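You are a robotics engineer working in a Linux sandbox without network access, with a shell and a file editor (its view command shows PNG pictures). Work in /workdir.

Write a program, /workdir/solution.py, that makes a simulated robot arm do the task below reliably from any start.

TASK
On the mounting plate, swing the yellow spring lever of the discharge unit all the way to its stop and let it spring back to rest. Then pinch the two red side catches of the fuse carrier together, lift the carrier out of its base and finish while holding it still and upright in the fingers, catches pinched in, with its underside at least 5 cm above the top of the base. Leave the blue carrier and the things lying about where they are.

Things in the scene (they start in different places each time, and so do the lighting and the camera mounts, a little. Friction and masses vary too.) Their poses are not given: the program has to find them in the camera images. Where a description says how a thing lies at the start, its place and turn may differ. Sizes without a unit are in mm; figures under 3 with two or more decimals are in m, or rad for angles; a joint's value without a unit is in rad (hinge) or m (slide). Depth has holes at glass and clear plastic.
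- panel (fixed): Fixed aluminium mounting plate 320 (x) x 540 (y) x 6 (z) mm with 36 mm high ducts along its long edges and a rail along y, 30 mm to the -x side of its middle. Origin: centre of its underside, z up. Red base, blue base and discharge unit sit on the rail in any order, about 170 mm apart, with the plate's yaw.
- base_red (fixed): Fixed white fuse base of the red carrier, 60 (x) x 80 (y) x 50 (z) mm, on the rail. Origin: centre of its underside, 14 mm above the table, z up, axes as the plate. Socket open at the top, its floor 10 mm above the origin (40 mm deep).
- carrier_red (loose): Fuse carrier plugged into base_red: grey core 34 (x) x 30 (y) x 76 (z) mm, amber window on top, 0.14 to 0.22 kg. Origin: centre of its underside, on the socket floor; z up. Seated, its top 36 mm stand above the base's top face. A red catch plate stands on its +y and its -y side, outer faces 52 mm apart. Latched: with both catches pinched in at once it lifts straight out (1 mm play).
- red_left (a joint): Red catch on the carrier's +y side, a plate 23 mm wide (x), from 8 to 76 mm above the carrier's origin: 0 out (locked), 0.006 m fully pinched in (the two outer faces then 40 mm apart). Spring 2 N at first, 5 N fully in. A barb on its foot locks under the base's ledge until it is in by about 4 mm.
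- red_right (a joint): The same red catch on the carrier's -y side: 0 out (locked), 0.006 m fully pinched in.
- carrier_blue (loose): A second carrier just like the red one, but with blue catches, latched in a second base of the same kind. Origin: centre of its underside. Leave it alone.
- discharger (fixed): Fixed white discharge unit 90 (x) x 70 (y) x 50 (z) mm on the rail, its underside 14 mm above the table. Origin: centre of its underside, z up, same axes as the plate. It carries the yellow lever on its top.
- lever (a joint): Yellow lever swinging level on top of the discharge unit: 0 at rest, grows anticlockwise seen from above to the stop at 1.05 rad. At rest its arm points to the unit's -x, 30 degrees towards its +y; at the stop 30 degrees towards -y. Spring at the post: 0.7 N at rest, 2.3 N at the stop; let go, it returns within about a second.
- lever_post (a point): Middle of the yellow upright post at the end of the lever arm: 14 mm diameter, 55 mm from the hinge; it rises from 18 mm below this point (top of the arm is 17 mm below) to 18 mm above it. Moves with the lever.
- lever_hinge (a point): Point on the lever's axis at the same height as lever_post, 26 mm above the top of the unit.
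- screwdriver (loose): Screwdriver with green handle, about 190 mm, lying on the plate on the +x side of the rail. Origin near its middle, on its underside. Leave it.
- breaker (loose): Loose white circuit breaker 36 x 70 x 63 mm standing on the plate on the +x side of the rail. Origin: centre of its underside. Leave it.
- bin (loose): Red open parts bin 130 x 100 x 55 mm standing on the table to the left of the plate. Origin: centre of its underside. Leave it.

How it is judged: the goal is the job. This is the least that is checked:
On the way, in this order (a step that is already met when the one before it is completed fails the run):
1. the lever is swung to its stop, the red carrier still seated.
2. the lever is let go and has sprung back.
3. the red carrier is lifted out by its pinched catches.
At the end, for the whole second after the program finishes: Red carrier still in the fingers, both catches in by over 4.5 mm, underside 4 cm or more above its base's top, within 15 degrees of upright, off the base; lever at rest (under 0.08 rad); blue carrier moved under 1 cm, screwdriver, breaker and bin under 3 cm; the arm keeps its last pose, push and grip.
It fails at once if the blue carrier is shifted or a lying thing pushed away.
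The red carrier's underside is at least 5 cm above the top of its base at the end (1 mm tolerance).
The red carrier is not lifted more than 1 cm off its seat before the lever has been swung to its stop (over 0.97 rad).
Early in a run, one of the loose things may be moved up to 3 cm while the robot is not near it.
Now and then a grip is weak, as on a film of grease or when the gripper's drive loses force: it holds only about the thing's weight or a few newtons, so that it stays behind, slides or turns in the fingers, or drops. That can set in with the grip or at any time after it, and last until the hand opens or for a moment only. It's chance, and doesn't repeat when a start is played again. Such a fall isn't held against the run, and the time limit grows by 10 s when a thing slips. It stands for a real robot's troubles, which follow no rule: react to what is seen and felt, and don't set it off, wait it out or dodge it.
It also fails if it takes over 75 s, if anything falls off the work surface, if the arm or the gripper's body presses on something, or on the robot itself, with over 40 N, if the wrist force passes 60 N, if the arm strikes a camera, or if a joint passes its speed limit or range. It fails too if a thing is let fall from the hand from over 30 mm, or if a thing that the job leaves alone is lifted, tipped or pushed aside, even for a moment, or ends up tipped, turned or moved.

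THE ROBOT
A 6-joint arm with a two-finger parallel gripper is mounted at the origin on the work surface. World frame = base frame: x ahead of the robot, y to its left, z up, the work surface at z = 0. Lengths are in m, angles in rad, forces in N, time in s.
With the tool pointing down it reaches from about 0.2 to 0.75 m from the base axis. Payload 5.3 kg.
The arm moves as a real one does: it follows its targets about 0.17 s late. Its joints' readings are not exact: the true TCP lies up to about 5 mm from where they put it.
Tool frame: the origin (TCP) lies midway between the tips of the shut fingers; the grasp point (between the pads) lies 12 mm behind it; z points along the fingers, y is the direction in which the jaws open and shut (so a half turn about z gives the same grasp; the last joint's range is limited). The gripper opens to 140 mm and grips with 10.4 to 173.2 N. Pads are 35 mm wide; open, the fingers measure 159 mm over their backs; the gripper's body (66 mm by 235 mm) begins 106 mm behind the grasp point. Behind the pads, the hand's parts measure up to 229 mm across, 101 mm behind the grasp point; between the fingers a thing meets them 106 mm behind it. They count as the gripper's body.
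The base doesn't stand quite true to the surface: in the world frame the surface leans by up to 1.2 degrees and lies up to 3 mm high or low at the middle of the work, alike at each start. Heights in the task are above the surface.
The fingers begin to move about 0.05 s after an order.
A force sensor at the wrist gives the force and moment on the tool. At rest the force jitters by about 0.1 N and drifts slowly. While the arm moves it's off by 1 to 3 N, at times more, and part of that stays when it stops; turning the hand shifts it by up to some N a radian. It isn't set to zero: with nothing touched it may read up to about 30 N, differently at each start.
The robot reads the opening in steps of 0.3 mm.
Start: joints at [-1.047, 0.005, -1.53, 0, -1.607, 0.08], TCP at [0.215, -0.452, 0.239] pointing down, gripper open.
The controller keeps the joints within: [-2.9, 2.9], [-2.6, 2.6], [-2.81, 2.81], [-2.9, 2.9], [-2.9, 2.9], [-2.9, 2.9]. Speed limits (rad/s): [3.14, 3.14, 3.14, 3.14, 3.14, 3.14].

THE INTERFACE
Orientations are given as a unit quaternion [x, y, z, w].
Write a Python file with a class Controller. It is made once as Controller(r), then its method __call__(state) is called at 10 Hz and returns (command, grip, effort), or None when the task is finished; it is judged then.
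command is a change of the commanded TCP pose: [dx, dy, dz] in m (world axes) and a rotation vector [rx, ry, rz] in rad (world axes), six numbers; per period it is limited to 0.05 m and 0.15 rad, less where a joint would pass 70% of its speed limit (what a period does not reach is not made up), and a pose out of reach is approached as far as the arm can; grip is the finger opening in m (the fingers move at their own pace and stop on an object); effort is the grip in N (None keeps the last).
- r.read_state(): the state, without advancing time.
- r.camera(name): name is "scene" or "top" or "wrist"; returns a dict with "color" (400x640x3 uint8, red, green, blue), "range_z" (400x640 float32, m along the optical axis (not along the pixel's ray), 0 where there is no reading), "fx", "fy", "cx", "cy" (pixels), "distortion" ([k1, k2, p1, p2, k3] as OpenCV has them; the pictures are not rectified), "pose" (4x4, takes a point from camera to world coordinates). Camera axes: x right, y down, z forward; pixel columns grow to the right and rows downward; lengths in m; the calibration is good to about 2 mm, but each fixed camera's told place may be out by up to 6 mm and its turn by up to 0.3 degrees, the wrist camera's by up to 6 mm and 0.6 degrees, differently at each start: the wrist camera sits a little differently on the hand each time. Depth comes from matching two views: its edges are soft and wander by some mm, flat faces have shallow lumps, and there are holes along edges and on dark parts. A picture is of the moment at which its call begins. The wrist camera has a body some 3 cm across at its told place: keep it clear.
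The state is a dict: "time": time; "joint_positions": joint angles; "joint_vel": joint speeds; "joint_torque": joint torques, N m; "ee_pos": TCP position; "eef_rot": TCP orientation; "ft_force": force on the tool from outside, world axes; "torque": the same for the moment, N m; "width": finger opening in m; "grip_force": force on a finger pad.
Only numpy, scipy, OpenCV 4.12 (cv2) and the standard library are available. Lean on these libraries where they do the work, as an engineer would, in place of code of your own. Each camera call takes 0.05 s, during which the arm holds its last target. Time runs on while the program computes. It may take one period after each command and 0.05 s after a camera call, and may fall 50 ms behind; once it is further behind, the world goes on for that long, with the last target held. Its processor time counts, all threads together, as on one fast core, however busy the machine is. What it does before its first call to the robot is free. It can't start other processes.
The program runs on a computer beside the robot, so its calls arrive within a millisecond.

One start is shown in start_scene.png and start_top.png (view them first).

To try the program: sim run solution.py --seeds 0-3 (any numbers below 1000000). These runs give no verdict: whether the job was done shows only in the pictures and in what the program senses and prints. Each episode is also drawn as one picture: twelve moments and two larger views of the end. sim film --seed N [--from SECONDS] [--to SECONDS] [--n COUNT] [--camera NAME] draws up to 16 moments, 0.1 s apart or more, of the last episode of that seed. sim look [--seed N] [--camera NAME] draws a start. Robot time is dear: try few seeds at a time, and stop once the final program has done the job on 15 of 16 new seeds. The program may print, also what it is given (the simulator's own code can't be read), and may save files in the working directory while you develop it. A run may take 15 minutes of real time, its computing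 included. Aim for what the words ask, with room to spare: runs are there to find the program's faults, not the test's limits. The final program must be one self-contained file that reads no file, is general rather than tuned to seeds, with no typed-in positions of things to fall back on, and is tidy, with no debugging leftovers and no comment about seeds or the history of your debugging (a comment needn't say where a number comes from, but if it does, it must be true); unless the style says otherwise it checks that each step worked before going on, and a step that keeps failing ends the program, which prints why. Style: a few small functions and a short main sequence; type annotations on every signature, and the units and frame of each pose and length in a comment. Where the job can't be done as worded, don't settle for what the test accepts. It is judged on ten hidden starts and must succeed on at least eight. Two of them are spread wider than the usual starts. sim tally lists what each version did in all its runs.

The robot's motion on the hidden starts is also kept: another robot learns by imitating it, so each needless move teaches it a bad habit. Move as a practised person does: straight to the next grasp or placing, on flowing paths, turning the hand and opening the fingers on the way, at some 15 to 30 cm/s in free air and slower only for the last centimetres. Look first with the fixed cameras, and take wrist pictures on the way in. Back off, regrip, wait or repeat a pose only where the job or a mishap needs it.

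View /workdir/start_scene.png

View /workdir/start_top.png

```bash
cd /workdir; ls -la; sim --help; sim run --help; sim look --help; sim film --help; nproc; python3 -c "import matplotlib"
```

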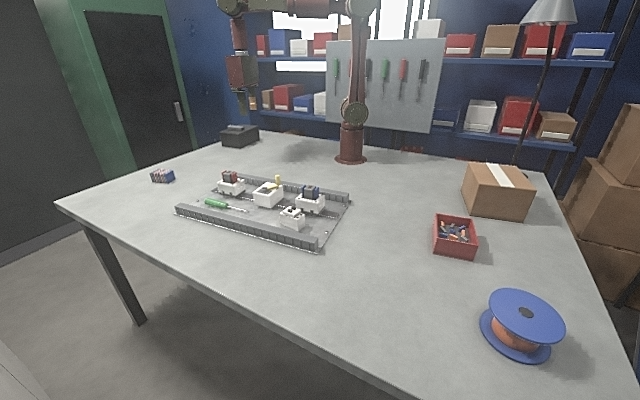

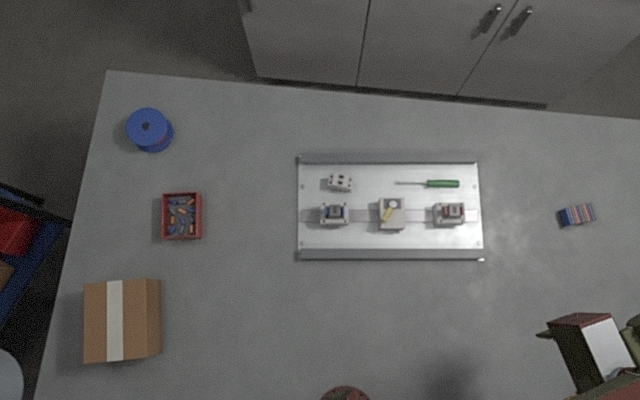

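```text
total 740
drwxr-xr-x  3 agent agent   4096 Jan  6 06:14 .
drwxr-xr-x 23 root  root    4096 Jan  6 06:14 ..
drwxr-xr-x  2 agent agent   4096 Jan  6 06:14 pics
-rw-r--r--  1 agent agent 373575 Jan  1  1970 start_scene.png
-rw-r--r--  1 agent agent 364777 Jan  1  1970 start_top.png
usage: sim [-h] {run,look,film,tally} ...

positional arguments:
  {run,look,film,tally}

options:
  -h, --help            show this help message and exit
usage: sim run [-h] [--seeds SEEDS] [--film] program

positional arguments:
  program

options:
  -h, --help     show this help message and exit
  --seeds SEEDS
  --film
usage: sim look [-h] [--seed SEED] [--camera CAMERA]

options:
  -h, --help       show this help message and exit
  --seed SEED
  --camera CAMERA
usage: sim film [-h] [--seed SEED] [--from START] [--to STOP] [--n N]
                [--camera CAMERA]

options:
  -h, --help       show this help message and exit
  --seed SEED
  --from START
  --to STOP
  --n N
  --camera CAMERA
4
Traceback (most recent call last):
  File "<string>", line 1, in <module>
    import matplotlib
ModuleNotFoundError: No module named 'matplotlib'
```

```bash
cd /workdir; mkdir -p data; cat > grab.py <<'E'
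import numpy as np, pickle, time
np.set_printoptions(precision=4, suppress=True)
class Controller:
    def __init__(s, r):
        s.r=r
    def __call__(s, st):
        d={n:s.r.camera(n) for n in ("scene","top","wrist")}
        d['st']=st
        print(st)
        for n in ("scene","top","wrist"):
            print(n,{k:v for k,v in d[n].items() if k not in("color","range_z")})
        pickle.dump(d,open('/workdir/data/g%d.pkl'%(time.time()*1000%1e9),'wb'))
        return None
E
sim run grab.py --seeds 0-5; ls data pics
```

```text
seed 0: ran (1.45 s)
  peaks (forces smoothed over 0.04 s; joint_speed as a share of its limit): {'wrist_N': 0.05, 'joint_speed': 0.0}
  printed:
    {'time': 0.0, 'joint_positions': array([-1.0468,  0.0056, -1.5302,  0.0002, -1.6067,  0.0801]), 'joint_vel': array([ 0.0007, -0.0005, -0.0014, -0.0007, -0.002 , -0.0001]), 'joint_torque': array([  0.5536, -32.3944,  34.377 ,  -2.0682,   0.0353,   0.0093]), 'ee_pos': array([ 0.2146, -0.4513,  0.2381]), 'eef_rot': array([ 0.8454, -0.5341, -0.0004, -0.0003]), 'ft_force': array([  8.7732,  17.1617, -28.765 ]), 'torque': array([ 0.5483, -0.0294,  0.1502]), 'grip_force': 0.0, 'width': 0.140185}
    scene {'fx': 265.408964324082, 'fy': 265.408964324082, 'cx': 316.7313629903725, 'cy': 198.74871059861826, 'distortion': array([-0.0279,  0.    ,  0.    ,  0.    ,  0.    ]), 'pose': array([[-0.5157,  0.411 , -0.7517,  1.2012],
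           [ 0.8566,  0.2625, -0.4442,  0.4847],
           [ 0.0147, -0.873 , -0.4875,  0.4757],
           [ 0.    ,  0.    ,  0.    ,  1.    ]])}
    top {'fx': 469.84502373565374, 'fy': 469.84502373565374, 'cx': 320.8904802310861, 'cy': 199.03042650974217, 'distortion': array([0.0053, 0.    , 0.    , 0.    , 0.    ]), 'pose': array([[-0.022 , -0.9781,  0.2072,  0.3226],
           [-0.9998,  0.021 , -0.0069,  0.1112],
           [ 0.0024, -0.2073, -0.9783,  1.3538],
           [ 0.    ,  0.    ,  0.    ,  1.    ]])}
    wrist {'fx': 396.70613348823366, 'fy': 396.70613348823366, 'cx': 323.89142156929086, 'cy': 198.75702935249893, 'distortion': array([-0.0433,  0.    ,  0.    ,  0.    ,  0.    ]), 'pose': array([[-0.9033, -0.4103, -0.1251,  0.2339],
           [-0.4289,  0.8638,  0.2643, -0.5497],
           [-0.0004,  0.2924, -0.9563,  0.4456],
           [ 0.    ,  0.    ,  0.    ,  1.    ]])}
seed 1: ran (1.45 s)
  peaks (forces smoothed over 0.04 s; joint_speed as a share of its limit): {'wrist_N': 0.05, 'joint_speed': 0.0}
  printed:
    {'time': 0.0, 'joint_positions': array([-1.0468,  0.0056, -1.5302,  0.0001, -1.6067,  0.0802]), 'joint_vel': array([-0.0004,  0.0003, -0.0011, -0.    ,  0.0012,  0.0013]), 'joint_torque': array([  0.5586, -32.4246,  34.3884,  -2.0648,   0.0607,   0.0216]), 'ee_pos': array([ 0.2146, -0.4513,  0.238 ]), 'eef_rot': array([ 0.8454, -0.5342, -0.0004, -0.0003]), 'ft_force': array([  2.6384, -16.1472,  -7.4117]), 'torque': array([0.0451, 0.0064, 0.0086]), 'grip_force': 0.0, 'width': 0.140185}
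    scene {'fx': 265.408964324082, 'fy': 265.408964324082, 'cx': 316.7313629903725, 'cy': 198.74871059861826, 'distortion': array([-0.0279,  0.    ,  0.    ,  0.    ,  0.    ]), 'pose': array([[-0.4812,  0.4013, -0.7794,  1.2032],
           [ 0.8765,  0.2338, -0.4208,  0.4631],
           [ 0.0134, -0.8856, -0.4643,  0.4374],
           [ 0.    ,  0.    ,  0.    ,  1.    ]])}
    top {'fx': 469.84502373565374, 'fy': 469.84502373565374, 'cx': 320.8904802310861, 'cy': 199.03042650974217, 'distortion': array([0.0053, 0.    , 0.    , 0.    , 0.    ]), 'pose': array([[-0.0364, -0.9762,  0.2137,  0.3055],
           [-0.9993,  0.0366, -0.003 ,  0.1219],
           [-0.0049, -0.2136, -0.9769,  1.3751],
           [ 0.    ,  0.    ,  0.    ,  1.    ]])}
    wrist {'fx': 396.70613348823366, 'fy': 396.70613348823366, 'cx': 323.89142156929086, 'cy': 198.75702935249893, 'distortion': array([-0.0433,  0.    ,  0.    ,  0.    ,  0.    ]), 'pose': array([[-0.9033, -0.4103, -0.1251,  0.2339],
           [-0.4289,  0.8638,  0.2643, -0.5497],
           [-0.0004,  0.2924, -0.9563,  0.4456],
           [ 0.    ,  0.    ,  0.    ,  1.    ]])}
seed 2: ran (1.45 s)
  peaks (forces smoothed over 0.04 s; joint_speed as a share of its limit): {'wrist_N': 0.05, 'joint_speed': 0.0}
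  printed:
    {'time': 0.0, 'joint_positions': array([-1.0468,  0.0056, -1.5302,  0.0002, -1.6067,  0.0802]), 'joint_vel': array([-0.0006, -0.0008,  0.0013,  0.0006,  0.0004, -0.0013]), 'joint_torque': array([  0.5537, -32.4449,  34.3761,  -2.0687,   0.0374,  -0.0165]), 'ee_pos': array([ 0.2146, -0.4513,  0.238 ]), 'eef_rot': array([ 0.8454, -0.5341, -0.0004, -0.0003]), 'ft_force': array([ -0.6533,  -6.3287, -24.6285]), 'torque': array([ 0.1729, -0.361 ,  0.0888]), 'grip_force': 0.0, 'width': 0.140185}
    scene {'fx': 265.408964324082, 'fy': 265.408964324082, 'cx': 316.7313629903725, 'cy': 198.74871059861826, 'distortion': array([-0.0279,  0.    ,  0.    ,  0.    ,  0.    ]), 'pose': array([[-0.5195,  0.4109, -0.7492,  1.2202],
           [ 0.8543,  0.2345, -0.4638,  0.4908],
           [-0.0149, -0.881 , -0.4728,  0.4611],
           [ 0.    ,  0.    ,  0.    ,  1.    ]])}
    top {'fx': 469.84502373565374, 'fy': 469.84502373565374, 'cx': 320.8904802310861, 'cy': 199.03042650974217, 'distortion': array([0.0053, 0.    , 0.    , 0.    , 0.    ]), 'pose': array([[-0.0822, -0.9742,  0.2103,  0.317 ],
           [-0.9966,  0.0786, -0.0258,  0.1389],
           [ 0.0086, -0.2117, -0.9773,  1.3801],
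           [ 0.    ,  0.    ,  0.    ,  1.    ]])}
    wrist {'fx': 396.70613348823366, 'fy': 396.70613348823366, 'cx': 323.89142156929086, 'cy': 198.75702935249893, 'distortion': array([-0.0433,  0.    ,  0.    ,  0.    ,  0.    ]), 'pose': array([[-0.9033, -0.4103, -0.1251,  0.2339],
           [-0.4289,  0.8638,  0.2643, -0.5497],
           [-0.0004,  0.2924, -0.9563,  0.4456],
           [ 0.    ,  0.    ,  0.    ,  1.    ]])}
seed 3: ran (1.45 s)
  peaks (forces smoothed over 0.04 s; joint_speed as a share of its limit): {'wrist_N': 0.05, 'joint_speed': 0.0}
  printed:
    {'time': 0.0, 'joint_positions': array([-1.0468,  0.0056, -1.5302,  0.0002, -1.6067,  0.0802]), 'joint_vel': array([-0.0009,  0.0008,  0.0004,  0.0009, -0.0009, -0.0009]), 'joint_torque': array([  0.5344, -32.479 ,  34.3709,  -2.0428,   0.0482,  -0.0032]), 'ee_pos': array([ 0.2146, -0.4513,  0.238 ]), 'eef_rot': array([ 0.8454, -0.5341, -0.0004, -0.0003]), 'ft_force': array([ 8.0355, -0.1576,  0.5058]), 'torque': array([-0.0096, -0.1029,  0.0676]), 'grip_force': 0.0, 'width': 0.140185}
    scene {'fx': 265.408964324082, 'fy': 265.408964324082, 'cx': 316.7313629903725, 'cy': 198.74871059861826, 'distortion': array([-0.0279,  0.    ,  0.    ,  0.    ,  0.    ]), 'pose': array([[-0.5077,  0.4128, -0.7562,  1.2195],
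           [ 0.8615,  0.2421, -0.4462,  0.4753],
           [-0.0011, -0.878 , -0.4786,  0.4624],
           [ 0.    ,  0.    ,  0.    ,  1.    ]])}
    top {'fx': 469.84502373565374, 'fy': 469.84502373565374, 'cx': 320.8904802310861, 'cy': 199.03042650974217, 'distortion': array([0.0053, 0.    , 0.    , 0.    , 0.    ]), 'pose': array([[ 0.081 , -0.9796,  0.1837,  0.3301],
           [-0.9967, -0.0816,  0.0043,  0.1221],
           [ 0.0108, -0.1834, -0.983 ,  1.3808],
           [ 0.    ,  0.    ,  0.    ,  1.    ]])}
    wrist {'fx': 396.70613348823366, 'fy': 396.70613348823366, 'cx': 323.89142156929086, 'cy': 198.75702935249893, 'distortion': array([-0.0433,  0.    ,  0.    ,  0.    ,  0.    ]), 'pose': array([[-0.9033, -0.4103, -0.1251,  0.2339],
           [-0.4289,  0.8638,  0.2643, -0.5497],
           [-0.0004,  0.2924, -0.9563,  0.4456],
           [ 0.    ,  0.    ,  0.    ,  1.    ]])}
seed 4: ran (1.45 s)
  peaks (forces smoothed over 0.04 s; joint_speed as a share of its limit): {'wrist_N': 0.05, 'joint_speed': 0.0}
  printed:
    {'time': 0.0, 'joint_positions': array([-1.0468,  0.0056, -1.5302,  0.0002, -1.6067,  0.0802]), 'joint_vel': array([-0.0003,  0.0004, -0.0002, -0.0007, -0.0013,  0.0003]), 'joint_torque': array([  0.5496, -32.4628,  34.3708,  -2.0595,   0.0168,  -0.0125]), 'ee_pos': array([ 0.2146, -0.4513,  0.238 ]), 'eef_rot': array([ 0.8454, -0.5341, -0.0004, -0.0003]), 'ft_force': array([-19.8565,  -1.5468,  -6.0718]), 'torque': array([-0.0806,  0.541 ,  0.1329]), 'grip_force': 0.0, 'width': 0.140185}
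    scene {'fx': 265.408964324082, 'fy': 265.408964324082, 'cx': 316.7313629903725, 'cy': 198.74871059861826, 'distortion': array([-0.0279,  0.    ,  0.    ,  0.    ,  0.    ]), 'pose': array([[-0.493 ,  0.3969, -0.7742,  1.217 ],
           [ 0.87  ,  0.2233, -0.4395,  0.5004],
           [-0.0015, -0.8903, -0.4554,  0.462 ],
           [ 0.    ,  0.    ,  0.    ,  1.    ]])}
    top {'fx': 469.84502373565374, 'fy': 469.84502373565374, 'cx': 320.8904802310861, 'cy': 199.03042650974217, 'distortion': array([0.0053, 0.    , 0.    , 0.    , 0.    ]), 'pose': array([[ 0.0738, -0.9741,  0.2139,  0.3066],
           [-0.9972, -0.0736,  0.009 ,  0.1088],
           [ 0.0069, -0.214 , -0.9768,  1.3785],
           [ 0.    ,  0.    ,  0.    ,  1.    ]])}
    wrist {'fx': 396.70613348823366, 'fy': 396.70613348823366, 'cx': 323.89142156929086, 'cy': 198.75702935249893, 'distortion': array([-0.0433,  0.    ,  0.    ,  0.    ,  0.    ]), 'pose': array([[-0.9033, -0.4103, -0.1251,  0.2339],
           [-0.4289,  0.8638,  0.2643, -0.5497],
           [-0.0004,  0.2924, -0.9563,  0.4456],
           [ 0.    ,  0.    ,  0.    ,  1.    ]])}
seed 5: ran (1.45 s)
  peaks (forces smoothed over 0.04 s; joint_speed as a share of its limit): {'wrist_N': 0.05, 'joint_speed': 0.0}
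  printed:
    {'time': 0.0, 'joint_positions': array([-1.0468,  0.0056, -1.5302,  0.0001, -1.6067,  0.0802]), 'joint_vel': array([ 0.0004,  0.0017, -0.0005, -0.0014, -0.0001, -0.0002]), 'joint_torque': array([  0.5519, -32.505 ,  34.3478,  -2.0489,   0.0106,   0.0109]), 'ee_pos': array([ 0.2146, -0.4513,  0.238 ]), 'eef_rot': array([ 0.8454, -0.5341, -0.0004, -0.0003]), 'ft_force': array([  4.0518, -20.231 ,  -3.9107]), 'torque': array([-1.3879, -0.1719, -0.5534]), 'grip_force': 0.0, 'width': 0.140185}
    scene {'fx': 265.408964324082, 'fy': 265.408964324082, 'cx': 316.7313629903725, 'cy': 198.74871059861826, 'distortion': array([-0.0279,  0.    ,  0.    ,  0.    ,  0.    ]), 'pose': array([[-0.5264,  0.3863, -0.7574,  1.2072],
           [ 0.8498,  0.2674, -0.4543,  0.4724],
           [ 0.027 , -0.8828, -0.469 ,  0.4615],
           [ 0.    ,  0.    ,  0.    ,  1.    ]])}
    top {'fx': 469.84502373565374, 'fy': 469.84502373565374, 'cx': 320.8904802310861, 'cy': 199.03042650974217, 'distortion': array([0.0053, 0.    , 0.    , 0.    , 0.    ]), 'pose': array([[-0.0896, -0.9749,  0.204 ,  0.3153],
           [-0.996 ,  0.0871, -0.0212,  0.1337],
           [ 0.0029, -0.205 , -0.9788,  1.3659],
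           [ 0.    ,  0.    ,  0.    ,  1.    ]])}
    wrist {'fx': 396.70613348823366, 'fy': 396.70613348823366, 'cx': 323.89142156929086, 'cy': 198.75702935249893, 'distortion': array([-0.0433,  0.    ,  0.    ,  0.    ,  0.    ]), 'pose': array([[-0.9033, -0.4103, -0.1251,  0.2339],
           [-0.4289,  0.8638,  0.2643, -0.5497],
           [-0.0004,  0.2924, -0.9563,  0.4456],
           [ 0.    ,  0.    ,  0.    ,  1.    ]])}
6 run
data:
g216119993.pkl
g216120108.pkl
g216120140.pkl
g216120437.pkl
g216128313.pkl
g216128530.pkl

pics:
```

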